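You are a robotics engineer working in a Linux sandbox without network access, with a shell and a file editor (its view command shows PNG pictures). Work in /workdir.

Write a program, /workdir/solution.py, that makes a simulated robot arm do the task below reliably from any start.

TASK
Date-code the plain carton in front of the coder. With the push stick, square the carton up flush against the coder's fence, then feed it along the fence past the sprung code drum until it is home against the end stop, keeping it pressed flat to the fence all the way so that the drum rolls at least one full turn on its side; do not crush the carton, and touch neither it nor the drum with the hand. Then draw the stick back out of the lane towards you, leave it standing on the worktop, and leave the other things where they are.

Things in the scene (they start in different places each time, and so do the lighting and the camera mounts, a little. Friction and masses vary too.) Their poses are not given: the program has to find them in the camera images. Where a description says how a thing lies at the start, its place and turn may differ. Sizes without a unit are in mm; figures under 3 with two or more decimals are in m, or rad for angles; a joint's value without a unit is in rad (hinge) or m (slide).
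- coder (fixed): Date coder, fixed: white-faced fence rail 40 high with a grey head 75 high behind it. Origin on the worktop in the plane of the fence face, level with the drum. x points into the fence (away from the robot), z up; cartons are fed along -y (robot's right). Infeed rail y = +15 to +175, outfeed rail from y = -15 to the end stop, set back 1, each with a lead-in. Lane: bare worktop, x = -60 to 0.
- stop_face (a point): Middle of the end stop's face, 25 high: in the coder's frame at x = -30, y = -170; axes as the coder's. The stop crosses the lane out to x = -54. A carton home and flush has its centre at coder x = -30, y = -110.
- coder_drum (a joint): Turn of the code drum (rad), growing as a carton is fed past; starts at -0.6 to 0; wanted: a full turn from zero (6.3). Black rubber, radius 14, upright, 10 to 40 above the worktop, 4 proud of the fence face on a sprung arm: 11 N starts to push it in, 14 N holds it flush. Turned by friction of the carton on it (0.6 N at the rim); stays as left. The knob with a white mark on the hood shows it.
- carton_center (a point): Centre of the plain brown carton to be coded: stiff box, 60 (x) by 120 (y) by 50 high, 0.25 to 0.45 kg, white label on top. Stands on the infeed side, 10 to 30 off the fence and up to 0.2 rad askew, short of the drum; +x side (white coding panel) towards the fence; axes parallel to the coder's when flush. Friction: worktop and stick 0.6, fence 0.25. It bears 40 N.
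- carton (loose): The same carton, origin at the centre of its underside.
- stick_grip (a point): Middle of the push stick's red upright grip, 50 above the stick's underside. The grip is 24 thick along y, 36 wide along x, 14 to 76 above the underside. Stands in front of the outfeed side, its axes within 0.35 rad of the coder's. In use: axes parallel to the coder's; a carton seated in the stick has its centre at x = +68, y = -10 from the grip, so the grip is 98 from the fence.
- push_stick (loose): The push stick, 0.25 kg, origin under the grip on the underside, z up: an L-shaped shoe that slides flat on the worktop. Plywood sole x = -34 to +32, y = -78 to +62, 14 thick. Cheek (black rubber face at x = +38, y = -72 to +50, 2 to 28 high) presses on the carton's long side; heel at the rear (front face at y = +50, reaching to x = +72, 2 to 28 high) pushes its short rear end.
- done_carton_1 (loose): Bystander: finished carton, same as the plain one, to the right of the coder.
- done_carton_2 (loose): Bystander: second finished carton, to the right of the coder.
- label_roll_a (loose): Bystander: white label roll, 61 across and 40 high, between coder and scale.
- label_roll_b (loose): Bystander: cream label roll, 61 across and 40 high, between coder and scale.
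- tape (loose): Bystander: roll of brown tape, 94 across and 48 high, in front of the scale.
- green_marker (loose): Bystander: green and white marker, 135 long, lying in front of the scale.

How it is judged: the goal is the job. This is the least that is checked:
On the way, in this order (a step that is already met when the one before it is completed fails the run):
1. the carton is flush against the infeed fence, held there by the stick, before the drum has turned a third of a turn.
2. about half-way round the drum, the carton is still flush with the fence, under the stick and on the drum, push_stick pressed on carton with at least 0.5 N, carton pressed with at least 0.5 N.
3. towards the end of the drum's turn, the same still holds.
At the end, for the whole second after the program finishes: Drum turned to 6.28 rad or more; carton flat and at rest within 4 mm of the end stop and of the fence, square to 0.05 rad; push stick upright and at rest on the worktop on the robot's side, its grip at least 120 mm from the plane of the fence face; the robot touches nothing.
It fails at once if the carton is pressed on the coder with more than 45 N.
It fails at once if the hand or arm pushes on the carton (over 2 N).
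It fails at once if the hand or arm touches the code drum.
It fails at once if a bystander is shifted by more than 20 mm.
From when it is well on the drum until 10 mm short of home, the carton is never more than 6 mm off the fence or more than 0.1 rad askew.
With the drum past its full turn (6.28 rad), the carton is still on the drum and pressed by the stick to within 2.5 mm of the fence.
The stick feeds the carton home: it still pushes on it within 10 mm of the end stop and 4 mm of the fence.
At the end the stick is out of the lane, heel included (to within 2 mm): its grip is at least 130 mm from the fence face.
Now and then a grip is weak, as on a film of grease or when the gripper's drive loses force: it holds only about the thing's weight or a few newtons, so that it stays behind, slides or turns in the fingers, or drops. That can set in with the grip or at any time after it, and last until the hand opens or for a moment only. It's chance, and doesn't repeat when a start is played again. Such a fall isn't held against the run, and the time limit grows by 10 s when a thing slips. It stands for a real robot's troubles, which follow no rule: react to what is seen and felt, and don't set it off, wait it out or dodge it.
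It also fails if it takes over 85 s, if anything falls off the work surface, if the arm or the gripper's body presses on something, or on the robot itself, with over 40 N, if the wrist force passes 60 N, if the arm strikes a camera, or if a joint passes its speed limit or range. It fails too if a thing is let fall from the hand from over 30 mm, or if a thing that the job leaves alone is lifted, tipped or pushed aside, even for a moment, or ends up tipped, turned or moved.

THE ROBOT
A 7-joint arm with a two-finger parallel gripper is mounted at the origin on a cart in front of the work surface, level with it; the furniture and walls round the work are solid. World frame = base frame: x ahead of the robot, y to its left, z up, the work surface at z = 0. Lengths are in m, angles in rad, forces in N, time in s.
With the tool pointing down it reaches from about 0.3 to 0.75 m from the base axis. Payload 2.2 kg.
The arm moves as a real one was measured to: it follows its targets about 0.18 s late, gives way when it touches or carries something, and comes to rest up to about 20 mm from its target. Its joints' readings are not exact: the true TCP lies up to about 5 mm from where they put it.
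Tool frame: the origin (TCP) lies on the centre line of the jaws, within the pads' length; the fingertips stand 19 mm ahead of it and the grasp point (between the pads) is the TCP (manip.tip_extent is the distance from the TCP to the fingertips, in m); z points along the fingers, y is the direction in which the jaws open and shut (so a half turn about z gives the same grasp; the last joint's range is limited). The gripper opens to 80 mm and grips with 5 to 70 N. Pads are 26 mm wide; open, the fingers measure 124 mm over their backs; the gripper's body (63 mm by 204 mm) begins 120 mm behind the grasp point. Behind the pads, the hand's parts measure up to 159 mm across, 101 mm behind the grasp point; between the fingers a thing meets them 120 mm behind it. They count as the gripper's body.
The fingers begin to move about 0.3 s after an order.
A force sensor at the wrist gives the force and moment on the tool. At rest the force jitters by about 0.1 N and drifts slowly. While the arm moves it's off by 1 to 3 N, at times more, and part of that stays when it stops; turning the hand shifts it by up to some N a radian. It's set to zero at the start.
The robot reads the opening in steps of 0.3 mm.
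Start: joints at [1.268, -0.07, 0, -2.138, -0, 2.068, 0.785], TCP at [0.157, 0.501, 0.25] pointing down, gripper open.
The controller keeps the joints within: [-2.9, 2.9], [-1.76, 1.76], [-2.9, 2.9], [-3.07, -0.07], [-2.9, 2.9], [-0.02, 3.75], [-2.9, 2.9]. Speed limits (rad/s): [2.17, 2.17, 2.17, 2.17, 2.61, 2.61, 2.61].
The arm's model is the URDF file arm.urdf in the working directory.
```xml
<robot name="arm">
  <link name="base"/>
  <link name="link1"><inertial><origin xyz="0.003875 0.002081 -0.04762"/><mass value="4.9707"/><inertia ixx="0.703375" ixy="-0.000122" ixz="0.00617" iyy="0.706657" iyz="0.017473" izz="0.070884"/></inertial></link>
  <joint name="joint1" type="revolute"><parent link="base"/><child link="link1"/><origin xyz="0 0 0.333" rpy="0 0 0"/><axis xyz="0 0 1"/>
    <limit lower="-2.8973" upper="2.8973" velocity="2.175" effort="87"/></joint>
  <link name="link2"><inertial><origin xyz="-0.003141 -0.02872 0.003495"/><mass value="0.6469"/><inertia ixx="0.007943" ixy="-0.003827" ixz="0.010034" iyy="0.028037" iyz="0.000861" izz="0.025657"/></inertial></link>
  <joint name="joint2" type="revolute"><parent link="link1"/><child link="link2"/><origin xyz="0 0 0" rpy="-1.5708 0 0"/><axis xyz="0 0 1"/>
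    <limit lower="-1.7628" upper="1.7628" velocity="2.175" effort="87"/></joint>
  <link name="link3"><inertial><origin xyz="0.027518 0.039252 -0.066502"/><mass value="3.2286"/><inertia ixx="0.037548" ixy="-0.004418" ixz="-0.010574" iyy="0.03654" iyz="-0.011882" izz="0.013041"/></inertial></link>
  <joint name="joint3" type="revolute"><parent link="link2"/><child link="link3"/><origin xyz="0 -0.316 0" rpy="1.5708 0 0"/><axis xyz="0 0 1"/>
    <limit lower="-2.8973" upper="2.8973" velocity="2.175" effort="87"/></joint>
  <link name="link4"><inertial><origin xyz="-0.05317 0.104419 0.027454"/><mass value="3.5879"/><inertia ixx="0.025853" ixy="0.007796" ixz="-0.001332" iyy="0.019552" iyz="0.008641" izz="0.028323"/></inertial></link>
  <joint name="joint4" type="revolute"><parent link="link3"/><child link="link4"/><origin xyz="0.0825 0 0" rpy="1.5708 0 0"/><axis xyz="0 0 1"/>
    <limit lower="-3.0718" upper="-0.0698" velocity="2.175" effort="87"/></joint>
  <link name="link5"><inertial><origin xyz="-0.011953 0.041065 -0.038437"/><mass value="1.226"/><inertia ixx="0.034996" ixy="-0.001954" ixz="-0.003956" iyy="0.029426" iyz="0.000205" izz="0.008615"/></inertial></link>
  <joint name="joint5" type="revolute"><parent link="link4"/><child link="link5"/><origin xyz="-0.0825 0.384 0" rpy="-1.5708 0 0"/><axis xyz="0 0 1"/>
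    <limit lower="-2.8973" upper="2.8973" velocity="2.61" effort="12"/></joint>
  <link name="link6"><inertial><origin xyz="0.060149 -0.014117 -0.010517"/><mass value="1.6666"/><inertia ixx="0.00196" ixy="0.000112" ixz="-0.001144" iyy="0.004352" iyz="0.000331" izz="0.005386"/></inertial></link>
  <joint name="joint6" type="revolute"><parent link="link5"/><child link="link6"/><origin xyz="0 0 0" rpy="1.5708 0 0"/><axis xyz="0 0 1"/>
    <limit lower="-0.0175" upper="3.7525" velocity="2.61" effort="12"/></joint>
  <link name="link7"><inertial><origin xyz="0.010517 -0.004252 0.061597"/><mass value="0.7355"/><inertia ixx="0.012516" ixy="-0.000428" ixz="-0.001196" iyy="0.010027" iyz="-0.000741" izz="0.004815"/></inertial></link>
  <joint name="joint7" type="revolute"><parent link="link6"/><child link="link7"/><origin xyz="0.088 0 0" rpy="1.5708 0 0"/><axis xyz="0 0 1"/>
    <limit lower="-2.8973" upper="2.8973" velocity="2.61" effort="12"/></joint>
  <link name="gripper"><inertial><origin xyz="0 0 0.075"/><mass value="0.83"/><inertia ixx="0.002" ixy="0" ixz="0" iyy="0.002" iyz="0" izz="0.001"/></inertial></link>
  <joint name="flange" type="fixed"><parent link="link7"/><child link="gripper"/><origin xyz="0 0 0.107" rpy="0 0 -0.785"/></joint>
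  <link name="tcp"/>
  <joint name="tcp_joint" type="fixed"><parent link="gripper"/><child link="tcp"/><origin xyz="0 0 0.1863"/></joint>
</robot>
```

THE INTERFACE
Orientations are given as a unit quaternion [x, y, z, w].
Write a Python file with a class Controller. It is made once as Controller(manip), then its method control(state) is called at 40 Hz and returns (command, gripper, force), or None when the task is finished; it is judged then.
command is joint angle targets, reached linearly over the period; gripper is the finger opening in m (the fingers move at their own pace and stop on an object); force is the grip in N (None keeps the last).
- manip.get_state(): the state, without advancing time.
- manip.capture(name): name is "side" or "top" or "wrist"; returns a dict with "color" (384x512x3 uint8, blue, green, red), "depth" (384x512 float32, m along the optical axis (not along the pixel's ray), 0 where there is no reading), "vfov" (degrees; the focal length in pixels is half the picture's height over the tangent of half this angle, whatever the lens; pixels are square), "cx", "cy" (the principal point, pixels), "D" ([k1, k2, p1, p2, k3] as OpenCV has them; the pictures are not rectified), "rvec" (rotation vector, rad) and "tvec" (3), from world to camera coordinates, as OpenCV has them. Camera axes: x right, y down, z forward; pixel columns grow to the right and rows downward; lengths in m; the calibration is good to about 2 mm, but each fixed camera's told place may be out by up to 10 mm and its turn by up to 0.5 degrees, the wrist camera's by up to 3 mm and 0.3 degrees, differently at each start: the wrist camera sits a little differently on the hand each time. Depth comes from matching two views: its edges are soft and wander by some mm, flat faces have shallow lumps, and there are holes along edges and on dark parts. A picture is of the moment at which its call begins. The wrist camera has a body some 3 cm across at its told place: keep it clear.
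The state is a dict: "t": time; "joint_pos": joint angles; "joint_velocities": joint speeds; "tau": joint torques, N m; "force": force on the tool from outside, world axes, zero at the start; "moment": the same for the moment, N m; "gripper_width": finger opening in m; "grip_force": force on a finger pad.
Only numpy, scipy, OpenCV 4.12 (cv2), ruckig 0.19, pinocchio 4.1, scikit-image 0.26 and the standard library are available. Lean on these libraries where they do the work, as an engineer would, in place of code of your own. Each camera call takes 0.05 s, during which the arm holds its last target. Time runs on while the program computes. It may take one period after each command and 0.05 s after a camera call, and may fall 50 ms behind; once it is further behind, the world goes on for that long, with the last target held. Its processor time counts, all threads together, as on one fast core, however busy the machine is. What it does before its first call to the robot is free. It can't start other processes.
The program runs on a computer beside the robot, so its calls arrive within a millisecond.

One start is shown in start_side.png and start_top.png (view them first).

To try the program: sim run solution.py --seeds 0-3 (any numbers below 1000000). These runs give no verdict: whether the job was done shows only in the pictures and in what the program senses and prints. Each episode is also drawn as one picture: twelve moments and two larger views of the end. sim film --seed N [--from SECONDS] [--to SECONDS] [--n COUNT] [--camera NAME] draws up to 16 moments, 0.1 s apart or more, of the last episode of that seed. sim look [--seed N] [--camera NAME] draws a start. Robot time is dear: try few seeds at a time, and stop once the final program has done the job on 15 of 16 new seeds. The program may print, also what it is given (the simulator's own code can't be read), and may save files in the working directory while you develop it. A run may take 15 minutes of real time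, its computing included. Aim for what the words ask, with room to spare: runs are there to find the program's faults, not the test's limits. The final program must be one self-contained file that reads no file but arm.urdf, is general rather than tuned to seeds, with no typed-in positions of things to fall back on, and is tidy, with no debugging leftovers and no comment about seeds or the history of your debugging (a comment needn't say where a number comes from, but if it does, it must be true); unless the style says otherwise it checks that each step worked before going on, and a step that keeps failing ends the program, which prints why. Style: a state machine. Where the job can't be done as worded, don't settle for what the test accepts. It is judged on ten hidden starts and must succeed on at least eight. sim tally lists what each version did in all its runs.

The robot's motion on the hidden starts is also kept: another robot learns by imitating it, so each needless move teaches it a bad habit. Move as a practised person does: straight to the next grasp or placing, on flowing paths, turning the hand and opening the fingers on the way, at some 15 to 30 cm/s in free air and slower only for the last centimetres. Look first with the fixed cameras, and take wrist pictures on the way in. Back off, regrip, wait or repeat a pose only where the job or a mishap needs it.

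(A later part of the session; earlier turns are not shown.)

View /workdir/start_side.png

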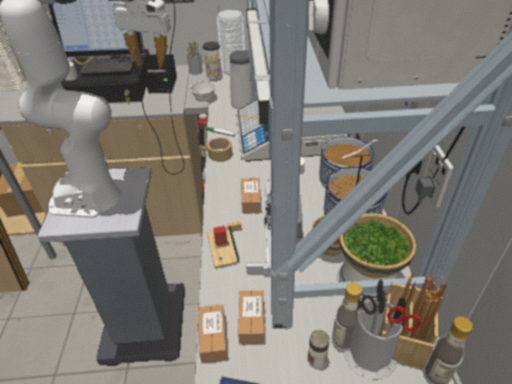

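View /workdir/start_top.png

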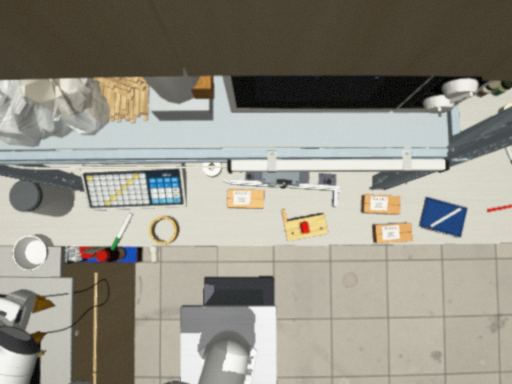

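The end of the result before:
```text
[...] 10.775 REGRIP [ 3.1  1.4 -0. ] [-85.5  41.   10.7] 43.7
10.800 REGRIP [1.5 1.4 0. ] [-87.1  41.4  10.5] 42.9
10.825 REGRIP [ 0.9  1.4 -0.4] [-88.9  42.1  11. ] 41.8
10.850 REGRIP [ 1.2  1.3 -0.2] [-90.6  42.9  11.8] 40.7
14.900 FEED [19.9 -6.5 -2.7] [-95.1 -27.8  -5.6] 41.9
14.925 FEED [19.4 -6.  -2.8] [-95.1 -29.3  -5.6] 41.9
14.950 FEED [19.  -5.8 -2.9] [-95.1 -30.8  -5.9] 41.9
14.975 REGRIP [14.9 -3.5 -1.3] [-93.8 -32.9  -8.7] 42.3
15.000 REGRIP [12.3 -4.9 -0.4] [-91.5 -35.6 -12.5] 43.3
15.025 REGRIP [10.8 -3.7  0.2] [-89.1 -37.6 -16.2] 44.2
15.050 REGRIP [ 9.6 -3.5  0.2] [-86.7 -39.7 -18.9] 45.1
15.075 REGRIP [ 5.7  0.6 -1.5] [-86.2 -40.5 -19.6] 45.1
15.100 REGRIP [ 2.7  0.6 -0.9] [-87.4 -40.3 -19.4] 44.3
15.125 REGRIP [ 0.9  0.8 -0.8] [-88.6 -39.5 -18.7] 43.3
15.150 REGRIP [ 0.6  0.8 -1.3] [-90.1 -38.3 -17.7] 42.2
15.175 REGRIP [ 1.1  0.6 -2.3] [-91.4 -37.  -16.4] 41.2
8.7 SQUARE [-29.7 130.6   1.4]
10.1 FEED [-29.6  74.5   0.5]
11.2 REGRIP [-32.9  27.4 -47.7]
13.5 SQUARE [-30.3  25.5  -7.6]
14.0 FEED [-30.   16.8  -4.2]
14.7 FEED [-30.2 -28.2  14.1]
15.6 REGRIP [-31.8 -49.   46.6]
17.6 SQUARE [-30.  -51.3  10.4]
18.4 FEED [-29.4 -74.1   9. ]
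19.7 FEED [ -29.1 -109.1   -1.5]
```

```bash
cd /workdir; sed -n '1,75p' solution.py; echo ...; sed -n '/^class Step/,$p' solution.py; awk 'length>120{print FILENAME": "FNR}' solution.py
```

```text
"""Date-code a carton: square it on the coder's fence with the push stick and feed it home.

Planar poses are (x, y, yaw); hand poses are (x, y, z, yaw) with the tool pointing down.
Units are m, rad, N and s.
"""
from dataclasses import dataclass
from enum import Enum, auto
from itertools import product

import cv2
import numpy as np
import pinocchio as pin
from scipy.ndimage import uniform_filter1d
from scipy.optimize import least_squares
from scipy.spatial.transform import Rotation
from scipy.special import expit

PERIOD = 0.025
CAPTURE_TIME = 0.05

# Shapes: upright boxes (x0, x1, y0, y1, height) in each thing's own frame.
CARTON = np.array([[-30, 30, -60, 60, 50]]) / 1000
STICK = np.array([[-34, 32, -78, 62, 14],      # sole
                  [32, 38, -72, 50, 28],       # cheek
                  [32, 72, 50, 62, 28],        # heel
                  [-18, 18, -12, 12, 76]]) / 1000  # grip
CODER = np.array([[0, 15, 0, 175, 40],         # infeed rail
                  [1, 15, -190, 0, 40],        # outfeed rail
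                  [-54, 1, -182, -170, 40],    # end stop
                  [4, 90, -47, 73, 75]]) / 1000    # head
GRIP_THICKNESS = 0.024
SEAT = np.array([0.068, -0.010, 0.0])   # a seated carton in the stick's frame
FLUSH_X = -0.098                        # grip in the coder's frame, carton flush
HOME_Y = -0.100                         # grip in the coder's frame, carton home
PARK_X = -0.145                         # grip in the coder's frame, stick put away
OUT_OF_LANE_X = -0.133
DRUM_RADIUS = 0.014
DRUM_SPRING = 14.0                      # holds the drum flush
DRUM_REACH = 0.070                      # carton centre to drum while they touch
KNOB = np.array([0.010, 0.0])
KNOB_HEIGHT = 0.086

MATCH_ERROR = 0.017                     # rms height error up to which a thing counts as found
GRIP_HEIGHT = 0.040                     # low on the grip, so that pressing does not tip the stick
GRIP_SETBACK = 0.005                    # towards the back of the grip, away from the carton
OPEN_WIDTH = 0.058
GRIP_FORCE = 70.0
PRESS_ON_DRUM = 19.5
PRESS_OFF_DRUM = 12.0
PRESS_DOWN = 2.5
PRESS_RATE = 35.0                       # N/s
STICK_DRAG = 2.5                        # sliding friction of the stick alone
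CARTON_DRAG = 1.5
DRUM_ENTRY_DRAG = 5.0                   # while the carton's front edge wedges the drum in
FENCE_FRICTION = 0.2                    # less than the rail's, as the drum bears its share rolling
STOP_FORCE = 5.0                        # rise in feed force that marks the end stop
WALL_DRIFT = 0.002                      # m/s: slower than this is give in the arm, not a slip
CLEARANCE = 0.010                       # heel to carton on the way round it
EDGE_MARGIN = 0.010                     # grip to the worktop's front edge
STOPPING_ROOM = 0.045                   # heel to carton when the grip is checked on the way
FINGER_DELAY = 0.25                     # the fingers are ordered this long before the hand arrives
HOVER_HEIGHT = 0.155                    # fingertips well above the grip, wrist below the shelf
WRIST_RANGE = 2.76                      # of the last joint, leaving room for corrections
YAW_LENGTH = 0.13                       # m of travel that a turn of one rad counts as
MAX_TRIES = 8


class Failure(Exception):
    """The job cannot go on."""


class Unseen(Exception):
    """A thing was not found in a picture."""


...
class Step(Enum):
    SURVEY = auto()
    REACH = auto()
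    DESCEND = auto()
    GRIP = auto()
    TURN_ROUND = auto()
    GO_ROUND = auto()
    SQUARE = auto()
    FEED = auto()
    WITHDRAW = auto()
    REGRIP = auto()
    RELEASE = auto()
    DONE = auto()


class Controller:
    """State machine. A state is a generator: it yields once a period and returns the next state."""

    def __init__(self, manip):
        self.manip = manip
        self.servo = Servo()
        self.top, self.wrist = Camera(manip, "top", 1), Camera(manip, "wrist", 2)
        self.handlers = {
            Step.SURVEY: self.survey, Step.REACH: self.reach, Step.DESCEND: self.descend,
            Step.GRIP: self.grip, Step.TURN_ROUND: self.turn_round, Step.GO_ROUND: self.go_round,
            Step.SQUARE: self.square, Step.FEED: self.feed, Step.WITHDRAW: self.withdraw,
            Step.REGRIP: self.regrip, Step.RELEASE: self.release}
        self.entries = dict.fromkeys(Step, 0)
        self.state = None
        self.width = OPEN_WIDTH
        self.coder = self.carton = self.stick = None    # world poses, as last seen
        self.clutter = None                             # world points of the other things
        self.hand_turn = 0.0                            # pi while the stick is taken back to front
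        self.hand_on_stick = np.zeros(3)
        self.jaw_offset = 0.0                           # hand y at which the camera sees a held grip
        self.floor = 0.0
        self.edge = None                                # world x of the worktop's front edge
        self.wall = None                                # coder x of the grip when pressed flush
        self.drum_turn = self.drum_read_at = None
        self.home = False
        self.enter(Step.SURVEY)

    def enter(self, step):
        self.step = step
        self.entries[step] += 1
        if self.entries[step] > MAX_TRIES:
            raise Failure(f"{step.name} has been tried {MAX_TRIES} times")
        self.running = self.handlers[step]() if step is not Step.DONE else None

    def control(self, state):
        self.state = state
        self.servo.sense(state)
        try:
            while self.step is not Step.DONE:
                try:
                    next(self.running)
                    return self.servo.command(), self.width, GRIP_FORCE
                except StopIteration as finished:
                    self.enter(finished.value)
                except Slip as slip:
                    self.say(f"slip: {slip}")
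                    self.enter(Step.REGRIP)
        except Failure as failure:
            self.say(f"FAILED: {failure}")
        return None

    # ------------------------------------------------------------ helpers

    def say(self, text):
        print(f"{self.servo.time:5.1f} s {self.step.name}: {text}")

    def refresh(self):
        self.state = self.manip.get_state()
        self.servo.sense(self.state)

    def look(self):
        """Take a wrist picture without breaking stride; returns it with the hand's planar pose."""
        self.servo.lead = CAPTURE_TIME / 2
        yield
        self.servo.lead = 0.0
        hand = planar(self.servo.hand)
        view = self.wrist.look()
        self.refresh()
        yield
        return view, hand

    def find(self, view, name, shape, guess, reach, turn):
        pose = view.locate(shape, guess, reach, turn)
        if pose is None:
            raise Unseen(name)
        yield
        return pose

    def observe(self, interpret):
        """Take a wrist picture and run interpret(view, hand) on it; again if it misses something."""
        for _ in range(3):
            view, hand = yield from self.look()
            try:
                return (yield from interpret(view, hand))
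            except Unseen as thing:
                missing = str(thing)
        raise Failure(f"the wrist camera does not find the {missing}")

    def choose_grasp(self):
        """Take the stick with the wrist camera over its cheek, unless the last joint cannot reach that."""
        x, y, yaw = self.stick
        middle = last_joint(x, y, 0)
        self.hand_turn = 0.0 if abs(nearest_turn(yaw, middle) - middle) < WRIST_RANGE else np.pi
        self.stick = np.array([x, y, nearest_turn(yaw, middle - self.hand_turn)])

    def grasp_pose(self):
        jaws = compose(self.stick, (-GRIP_SETBACK, 0, self.hand_turn))
        return at_height(compose(jaws, (0, -self.jaw_offset, 0)), self.floor + GRIP_HEIGHT)

    def legs_from_above(self):
        grasp = self.grasp_pose()
        return [(at_height(planar(grasp), HOVER_HEIGHT), 0.25, 0.05),
                (grasp + [0, 0, 0.02, 0], 0.16, 0), (grasp, 0.07, 0)]

    def slide_legs(self, goal, rounding):
        """Legs that slide the held stick to a pose in the coder's frame, clear of everything."""
        worktop = Worktop(self.coder, self.carton, self.clutter, self.edge)
        detour = worktop.route(self.held_stick(), goal, self.hand_turn)
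        return [*((self.hand_for(pose), 0.18, 0.02) for pose in detour), (self.hand_for(goal), 0.18, rounding)]

    def held_stick(self):
        """The held stick's pose in the coder's frame, going by the hand."""
        return relative(self.coder, compose(planar(self.servo.hand), relative(self.hand_on_stick, np.zeros(3))))

    def hand_for(self, stick):
        """The hand pose that puts the held stick at a pose in the coder's frame."""
        return at_height(compose(compose(self.coder, stick), self.hand_on_stick), self.floor + GRIP_HEIGHT)

    def felt(self):
        return self.servo.exerted(self.coder[2])

    def feel_grip(self):
        force, width = self.state["grip_force"], self.state["gripper_width"]
        if force < 0.8 * GRIP_FORCE or abs(width - GRIP_THICKNESS) > 0.006:
            raise Slip(f"the fingers hold with {force:.0f} N at {width * 1000:.0f} mm")

    def sliding(self):
        """One period of sliding the stick over the free worktop."""
        self.feel_grip()
        if np.linalg.norm(self.felt()[:2]) > 20:
            raise Failure("the stick has run into something")

    def see_grip(self, view, hand):
        """Check in a picture that the stick is still where it was in the fingers."""
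        expected = compose(hand, relative(self.hand_on_stick, np.zeros(3)))
        stick = view.fit(STICK, expected)
        if stick is None:
            raise Slip("the stick is not where it was in the fingers")
        offset = relative(stick, hand)
        moved = np.linalg.norm((offset - self.hand_on_stick)[:2])
        if moved > 0.004 or abs(offset[2] - self.hand_on_stick[2]) > 0.06:
            raise Slip(f"the stick has moved {moved * 1000:.0f} mm in the fingers")
        self.stick = stick

    def see_carton(self, view, guess):
        """Find the carton in a picture; returns its gaps to the fence and to the end stop, and its skew."""
        fence = view.fit(CODER, self.coder)
        yield
        self.carton = yield from self.find(view, "carton", CARTON, guess, 0.035, 0.2)
        across, along, skew = relative(self.coder if fence is None else fence, self.carton)
        return -across - CARTON[0, 1], along - HOME_Y - SEAT[1], skew

    def see_seated_carton(self, view, hand):
        self.see_grip(view, hand)
        return (yield from self.see_carton(view, compose(self.stick, SEAT)))

    def read_drum(self, view, carton_y):
        """Follow the drum's turn by its knob, counting whole turns from the carton's travel."""
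        angle = view.knob_angle(self.coder)
        if angle is None:
            return
        place = np.clip(carton_y, -DRUM_REACH, DRUM_REACH)
        expected = 0.0 if self.drum_turn is None else self.drum_turn
        expected += ((DRUM_REACH if self.drum_turn is None else self.drum_read_at) - place) / DRUM_RADIUS
        self.drum_turn = nearest_turn(angle, expected)
        self.drum_read_at = place

    def press_on_fence(self):
        """Update the push on the fence, and aim it so that both ends of the carton stay flush."""
        press, felt = self.servo.press, self.felt()
        grip_y = self.held_stick()[1]
        carton_y = grip_y + SEAT[1]
        wanted = np.interp(carton_y, [-DRUM_REACH - 0.015, -DRUM_REACH, DRUM_REACH + 0.005, DRUM_REACH + 0.03],
                           [PRESS_OFF_DRUM, PRESS_ON_DRUM, PRESS_ON_DRUM, PRESS_OFF_DRUM])
        limit = PRESS_RATE * self.servo.dt
        press.into_fence += np.clip(wanted - press.into_fence, -limit, limit)
        entering = np.interp(carton_y - DRUM_REACH, [-0.005, 0.002, 0.008], [0, 1, 0])
        press.drag = STICK_DRAG + CARTON_DRAG + FENCE_FRICTION * press.into_fence + entering * DRUM_ENTRY_DRAG
        on_drum = np.interp(abs(carton_y), [DRUM_REACH - 0.004, DRUM_REACH + 0.002], [1, 0])
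        drum_force = min(on_drum * DRUM_SPRING, press.into_fence)
        drag_lever = 0.075
        press.moment = drag_lever * felt[1] + drum_force * grip_y - (press.into_fence - drum_force) * SEAT[1]
        return wanted

    def pressing(self):
        """One period of pressing on the fence, watching for the fingers sliding along the grip."""
        self.feel_grip()
        beyond = self.held_stick()[0] - self.wall
        if beyond > 0.004:
            raise Slip(f"the hand has gone {beyond * 1000:.0f} mm further than the fence allows")
        self.wall += np.clip(beyond, 0, WALL_DRIFT * self.servo.dt)
        return self.press_on_fence()

    def guarded(self, steps, check):
        """Run a generator, calling a check once a period."""
        while True:
            check()
            try:
                next(steps)
            except StopIteration as finished:
                return finished.value
            yield

    def until(self, condition):
        while self.servo.moving() and not condition():
            yield

    def nearly_there(self, early=FINGER_DELAY):
        yield from self.until(lambda: self.servo.time > self.servo.path.end_time - early)

    def open_fingers(self):
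        self.width = OPEN_WIDTH
        deadline = self.servo.time + 2.0
        while self.state["gripper_width"] < 0.042:
            if self.servo.time > deadline:
                raise Failure("the fingers do not open")
            yield

    # ------------------------------------------------------------ states

    def survey(self):
        """Find the stick, and the carton to its left, with the top camera. The shelf may hide the coder."""
        view = self.top.look()
        sticks = [view.search(STICK, np.r_[top, 0.0], 0.008, np.pi) for top in view.red_tops()]
        self.stick, error = min(sticks, key=lambda match: match[1], default=(None, np.inf))
        if error < MATCH_ERROR:
            infeed_side = np.r_[self.stick[:2] + [0.05, 0.22], 0.0]
            self.carton, error = view.search(CARTON, infeed_side, 0.19, 0.5)
        self.refresh()
        if error >= MATCH_ERROR:
            self.say("the top picture does not show the stick and the carton")
            yield
            return Step.SURVEY
        self.clutter = view.clutter([(STICK, self.stick), (CARTON, self.carton)])
        self.edge = view.front_edge(self.carton[1])
        return Step.REACH

    def reach(self):
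        """Swing over to the stick, passing the lane so that the wrist camera sees the coder and the carton."""
        servo = self.servo
        self.choose_grasp()
        start, grasp = servo.hand, self.grasp_pose()
        viewpoint = np.r_[self.carton[:2] + [-0.075, -0.09], HOVER_HEIGHT, np.clip(grasp[3], -0.4, 0.4)]
        bend = np.array([viewpoint[0] - 0.02, 0, 0, 0]) + (start + viewpoint) * [0, 0.5, 0, 0.5]
        bend[2] = HOVER_HEIGHT + 0.02
        servo.follow([(bend, 0.30, 0.2), (viewpoint, 0.28, 0.04), *self.legs_from_above()])
        yield from self.until(lambda: servo.hand[1] < viewpoint[1] + 0.045)
        servo.tare()

        def scene(view, _):
            carton = yield from self.find(view, "carton", CARTON, self.carton, 0.032, 0.14)
            self.coder = yield from self.find(view, "coder", CODER, compose(carton, (0.05, -0.13, 0)), 0.052, 0.24)
            self.floor = view.floor
            return carton

        carton = yield from self.observe(scene)
        # What the top camera saw is out by the same amount as the carton was.
        shift = carton[:2] - self.carton[:2]
        self.carton, self.stick = carton, self.stick + np.r_[shift, 0]
        self.clutter, self.edge = self.clutter + shift, self.edge + shift[0]
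        servo.path.nudge(servo.time + servo.DELAY, self.grasp_pose() - servo.goal(), 0.5)
        return Step.DESCEND

    def descend(self):
        """Come down round the grip, correcting by a wrist picture on the way."""
        servo = self.servo

        def coming_down():
            return servo.path(servo.time + 0.05)[2] < min(servo.path(servo.time)[2] - 0.001, HOVER_HEIGHT - 0.02)

        def stick(view, _):
            self.stick = yield from self.find(view, "stick", STICK, self.stick, 0.012, 0.14)
            self.floor = view.floor

        yield from self.until(coming_down)
        yield from self.observe(stick)
        servo.path.nudge(servo.time + servo.DELAY, self.grasp_pose() - servo.goal(), 0.4)
        yield from self.nearly_there()
        return Step.GRIP

    def grip(self):
        """Close on the grip, then carry on with whatever the job needs next."""
        servo = self.servo
        self.width = 0.0
        deadline = servo.time + 1.2
        while self.state["grip_force"] < 0.9 * GRIP_FORCE and servo.time < deadline:
            # The sensor's zero shifts as the hand turns, so it is taken near the working turn only.
            if self.state["gripper_width"] > 0.036 and abs(servo.hand[3] - self.coder[2]) < 0.7:
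                servo.tare()
            yield
        self.feel_grip()

        def in_hand(view, hand):
            self.stick = yield from self.find(view, "stick", STICK, self.stick, 0.008, 0.035)
            self.hand_on_stick = relative(self.stick, hand)
            self.jaw_offset = relative(hand, self.stick)[1]

        yield from self.observe(in_hand)
        servo.press = Press(self.coder[2])
        if self.hand_turn:
            return Step.TURN_ROUND
        if self.home:
            return Step.WITHDRAW
        x, y, skew = relative(self.stick, self.carton) - SEAT
        return Step.SQUARE if abs(skew) < 0.35 and -0.01 < x < 0.03 and -0.04 < y < 0.004 else Step.GO_ROUND

    def turn_round(self):
        """Turn a stick taken back to front until it can be taken the right way."""
        spot = np.array([PARK_X, -0.06, 0.0])
        spot[2] = min(last_joint(*compose(self.coder, spot)) - self.hand_turn + WRIST_RANGE - 0.1, 0)
        self.servo.follow(self.slide_legs(spot, 0))
        yield from self.guarded(self.nearly_there(0), self.sliding)
        return Step.REGRIP

    def go_round(self):
        """Slide the stick along the front of the carton until its heel is behind it, and close in."""
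        servo = self.servo
        carton = to_world(relative(self.coder, self.carton), corners(CARTON))
        front, rear, outer = carton[:, 1].min(), carton[:, 1].max(), carton[:, 0].min()
        # Turning the stick draws its heel in, which keeps the grip on the worktop where room is short.
        for yaw in np.arange(0, 0.26, 0.05):
            shoe = to_world((0, 0, yaw), corners(STICK))
            lane = outer - CLEARANCE - shoe[:, 0].max()
            beside = np.array([lane, front - STOPPING_ROOM - shoe[:, 1].max(), yaw])
            behind = np.array([lane, rear + CLEARANCE - STICK[2, 2], yaw])
            if min(compose(self.coder, pose)[0] for pose in (beside, behind)) > self.edge + EDGE_MARGIN:
                break
        hooked = np.array([outer - STICK[1, 1] - 0.012, behind[1], 0])
        now = self.held_stick()
        alongside = now[1] > beside[1] and abs(now[2] - yaw) < 0.4
        if alongside:
            beside[1] = min(now[1], behind[1])
        servo.follow([*self.slide_legs(beside, 0.005 if alongside else 0.03), (self.hand_for(behind), 0.18, 0.018),
                      (self.hand_for(hooked), 0.10, 0.008), *self.closing_in()])

        def near(pose, distance):
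            return lambda: np.linalg.norm((self.held_stick() - pose) * [1, 1, YAW_LENGTH]) < distance

        def watch():
            yield from self.until(near(beside, 0.018))
            self.see_grip(*(yield from self.look()))
            yield from self.until(near(behind, 0.018))
            yield from self.until(lambda: self.held_stick()[0] > hooked[0] - 0.005)

        yield from self.guarded(watch(), self.sliding)
        return Step.SQUARE

    def closing_in(self):
        """Legs that seat the carton in the stick and take it up to the fence."""
        carton = relative(self.coder, self.carton)
        seated = carton[1] - SEAT[1] - (0.003 if carton[1] > DRUM_REACH + 0.015 else 0)
        touch = min(max(carton[0] - SEAT[0], self.held_stick()[0]), FLUSH_X - 0.002)
        return [(self.hand_for((touch, seated, 0)), 0.05, 0.005),
                (self.hand_for((FLUSH_X, seated, 0)), 0.035, 0)]

    def square(self):
        """Push the carton up to the fence, press it flush and check that it is."""
        servo = self.servo
        if not servo.moving():
            servo.follow(self.closing_in())
        self.wall = FLUSH_X + 0.002
        yield from self.guarded(self.until(lambda: self.felt()[0] > 11 or servo.time > servo.path.end_time - 0.2),
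                                self.feel_grip)
        servo.press.into_fence = max(self.felt()[0], 0.0)
        deadline = servo.time + 2.0
        while self.felt()[0] < self.pressing() - 3.0:
            if servo.time > deadline:
                raise Slip("the push on the fence does not build up")
            yield
        gap, _, skew = yield from self.guarded(self.observe(self.see_seated_carton), self.pressing)
        self.say(f"carton {gap * 1000:.1f} mm off the fence, {skew:.3f} rad askew")
        if gap > 0.003 or abs(skew) > 0.04:
            return Step.SQUARE
        self.wall = self.held_stick()[0]
        return Step.FEED

    def feed(self):
        """Feed the pressed carton past the drum until the end stop is felt."""
        servo = self.servo
        now = self.held_stick()
        servo.hold(self.hand_for((self.wall, now[1], 0)))
        slow_from = min(HOME_Y + 0.012, now[1])
        servo.follow([(self.hand_for((self.wall, slow_from, 0)), 0.06, 0),
                      (self.hand_for((self.wall, HOME_Y - 0.020, 0)), 0.02, 0)])

        def pressing():
            self.pressing()
            lunging = (servo.twist[:2] @ rot(self.coder[2]))[0] > 0.05
            if lunging and servo.press.into_fence > DRUM_SPRING + 3:
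                raise Slip("the push on the fence has given way")
            if np.linalg.norm(self.felt()[:2]) > 40:
                raise Failure("the carton is jammed")

        def past_drum():
            for mark in (0.090, 0.030, -0.015, -0.060):
                if mark < now[1]:
                    yield from self.until(lambda: self.held_stick()[1] < mark)
                    view, hand = yield from self.look()
                    self.see_grip(view, hand)
                    yield
                    self.read_drum(view, relative(self.coder, self.stick)[1] + SEAT[1])
            yield from self.until(lambda: self.held_stick()[1] < HOME_Y + 0.010)

        def to_stop():
            yield from self.until(lambda: -self.felt()[1] > servo.press.drag + STOP_FORCE
                                  and abs(servo.twist[1]) < 0.005)
            servo.hold(self.hand_for((self.wall, self.held_stick()[1], 0)))
            return (yield from self.observe(self.see_seated_carton))

        yield from self.guarded(past_drum(), pressing)
        _, short, _ = yield from self.guarded(to_stop(), pressing)
        self.say(f"carton {short * 1000:.1f} mm short of the end stop")
        self.home = short < 0.004
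        return Step.WITHDRAW if self.home else Step.FEED

    def withdraw(self):
        """Ease off, lift the heel away from the carton's end and draw the stick out of the lane."""
        servo = self.servo
        now = self.held_stick()
        servo.hold(servo.hand)
        servo.let_go()
        servo.press = Press(self.coder[2])
        free = max(now[1], HOME_Y + 0.007)
        servo.follow([(self.hand_for((now[0] - 0.007, free, now[2])), 0.04, 0.005),
                      (self.hand_for((min(PARK_X, now[0] - 0.01), free, now[2])), 0.12, 0)])
        yield from self.guarded(self.nearly_there(0.45), self.feel_grip)
        self.see_grip(*(yield from self.look()))
        yield from self.guarded(self.nearly_there(), self.feel_grip)
        self.stick = compose(self.coder, self.held_stick())
        return Step.RELEASE

    def regrip(self):
        """Stop pushing, open the fingers and centre them on the grip again."""
        servo = self.servo
        servo.let_go()
        servo.hold(at_height(planar(servo.hand), servo.goal()[2]))
        yield from self.open_fingers()

        def stick_and_carton(view, hand):
            tops = [top for top in view.red_tops() if np.linalg.norm(top - hand[:2]) < 0.1]
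            guess = np.r_[tops[0], hand[2] - self.hand_turn] if tops else self.stick
            self.stick = yield from self.find(view, "stick", STICK, guess, 0.016, 0.45)
            if not self.home:
                seated = self.wall is not None and relative(self.coder, self.stick)[0] > FLUSH_X - 0.025
                guess = compose(self.stick, SEAT) if seated else self.carton
                self.carton = yield from self.find(view, "carton", CARTON, guess, 0.04, 0.28)

        yield from self.observe(stick_and_carton)
        self.choose_grasp()
        here, grasp = servo.goal(), self.grasp_pose()
        if abs(grasp[3] - here[3]) > 0.7:
            servo.follow([(at_height(planar(here), HOVER_HEIGHT), 0.2, 0.05), *self.legs_from_above()])
            return Step.DESCEND
        servo.follow([(at_height(planar(grasp), max(here[2], grasp[2])), 0.08, 0.01), (grasp, 0.1, 0)])
        yield from self.nearly_there()
        return Step.GRIP

    def release(self):
        """Let go of the stick, rise clear of it and check the result."""
        servo = self.servo
        servo.press = None
        yield from self.open_fingers()
        servo.follow([(servo.goal() + [0, 0, 0.09, 0], 0.2, 0)])
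        yield from self.nearly_there(0.1)

        def result(view, _):
            self.stick = yield from self.find(view, "stick", STICK, self.stick, 0.04, 0.2)
            return (yield from self.see_carton(view, self.carton))

        gap, short, skew = yield from self.observe(result)
        grip_x = relative(self.coder, self.stick)[0]
        self.say(f"carton {gap * 1000:.1f} mm off the fence, {short * 1000:.1f} mm short of the stop and "
                 f"{skew:.3f} rad askew; grip {-grip_x * 1000:.0f} mm from the fence")
        self.home = max(gap, short) < 0.004 and abs(skew) < 0.05
        if not self.home or grip_x > OUT_OF_LANE_X:
            return Step.REGRIP
        yield from self.nearly_there(0)
        if self.drum_turn is None:
            raise Failure("the drum's knob could not be read")
        if self.drum_turn < 2 * np.pi:
            raise Failure(f"the drum has turned to only {self.drum_turn:.2f} rad")
        self.say(f"done, drum at {self.drum_turn:.2f} rad")
        return Step.DONE
```

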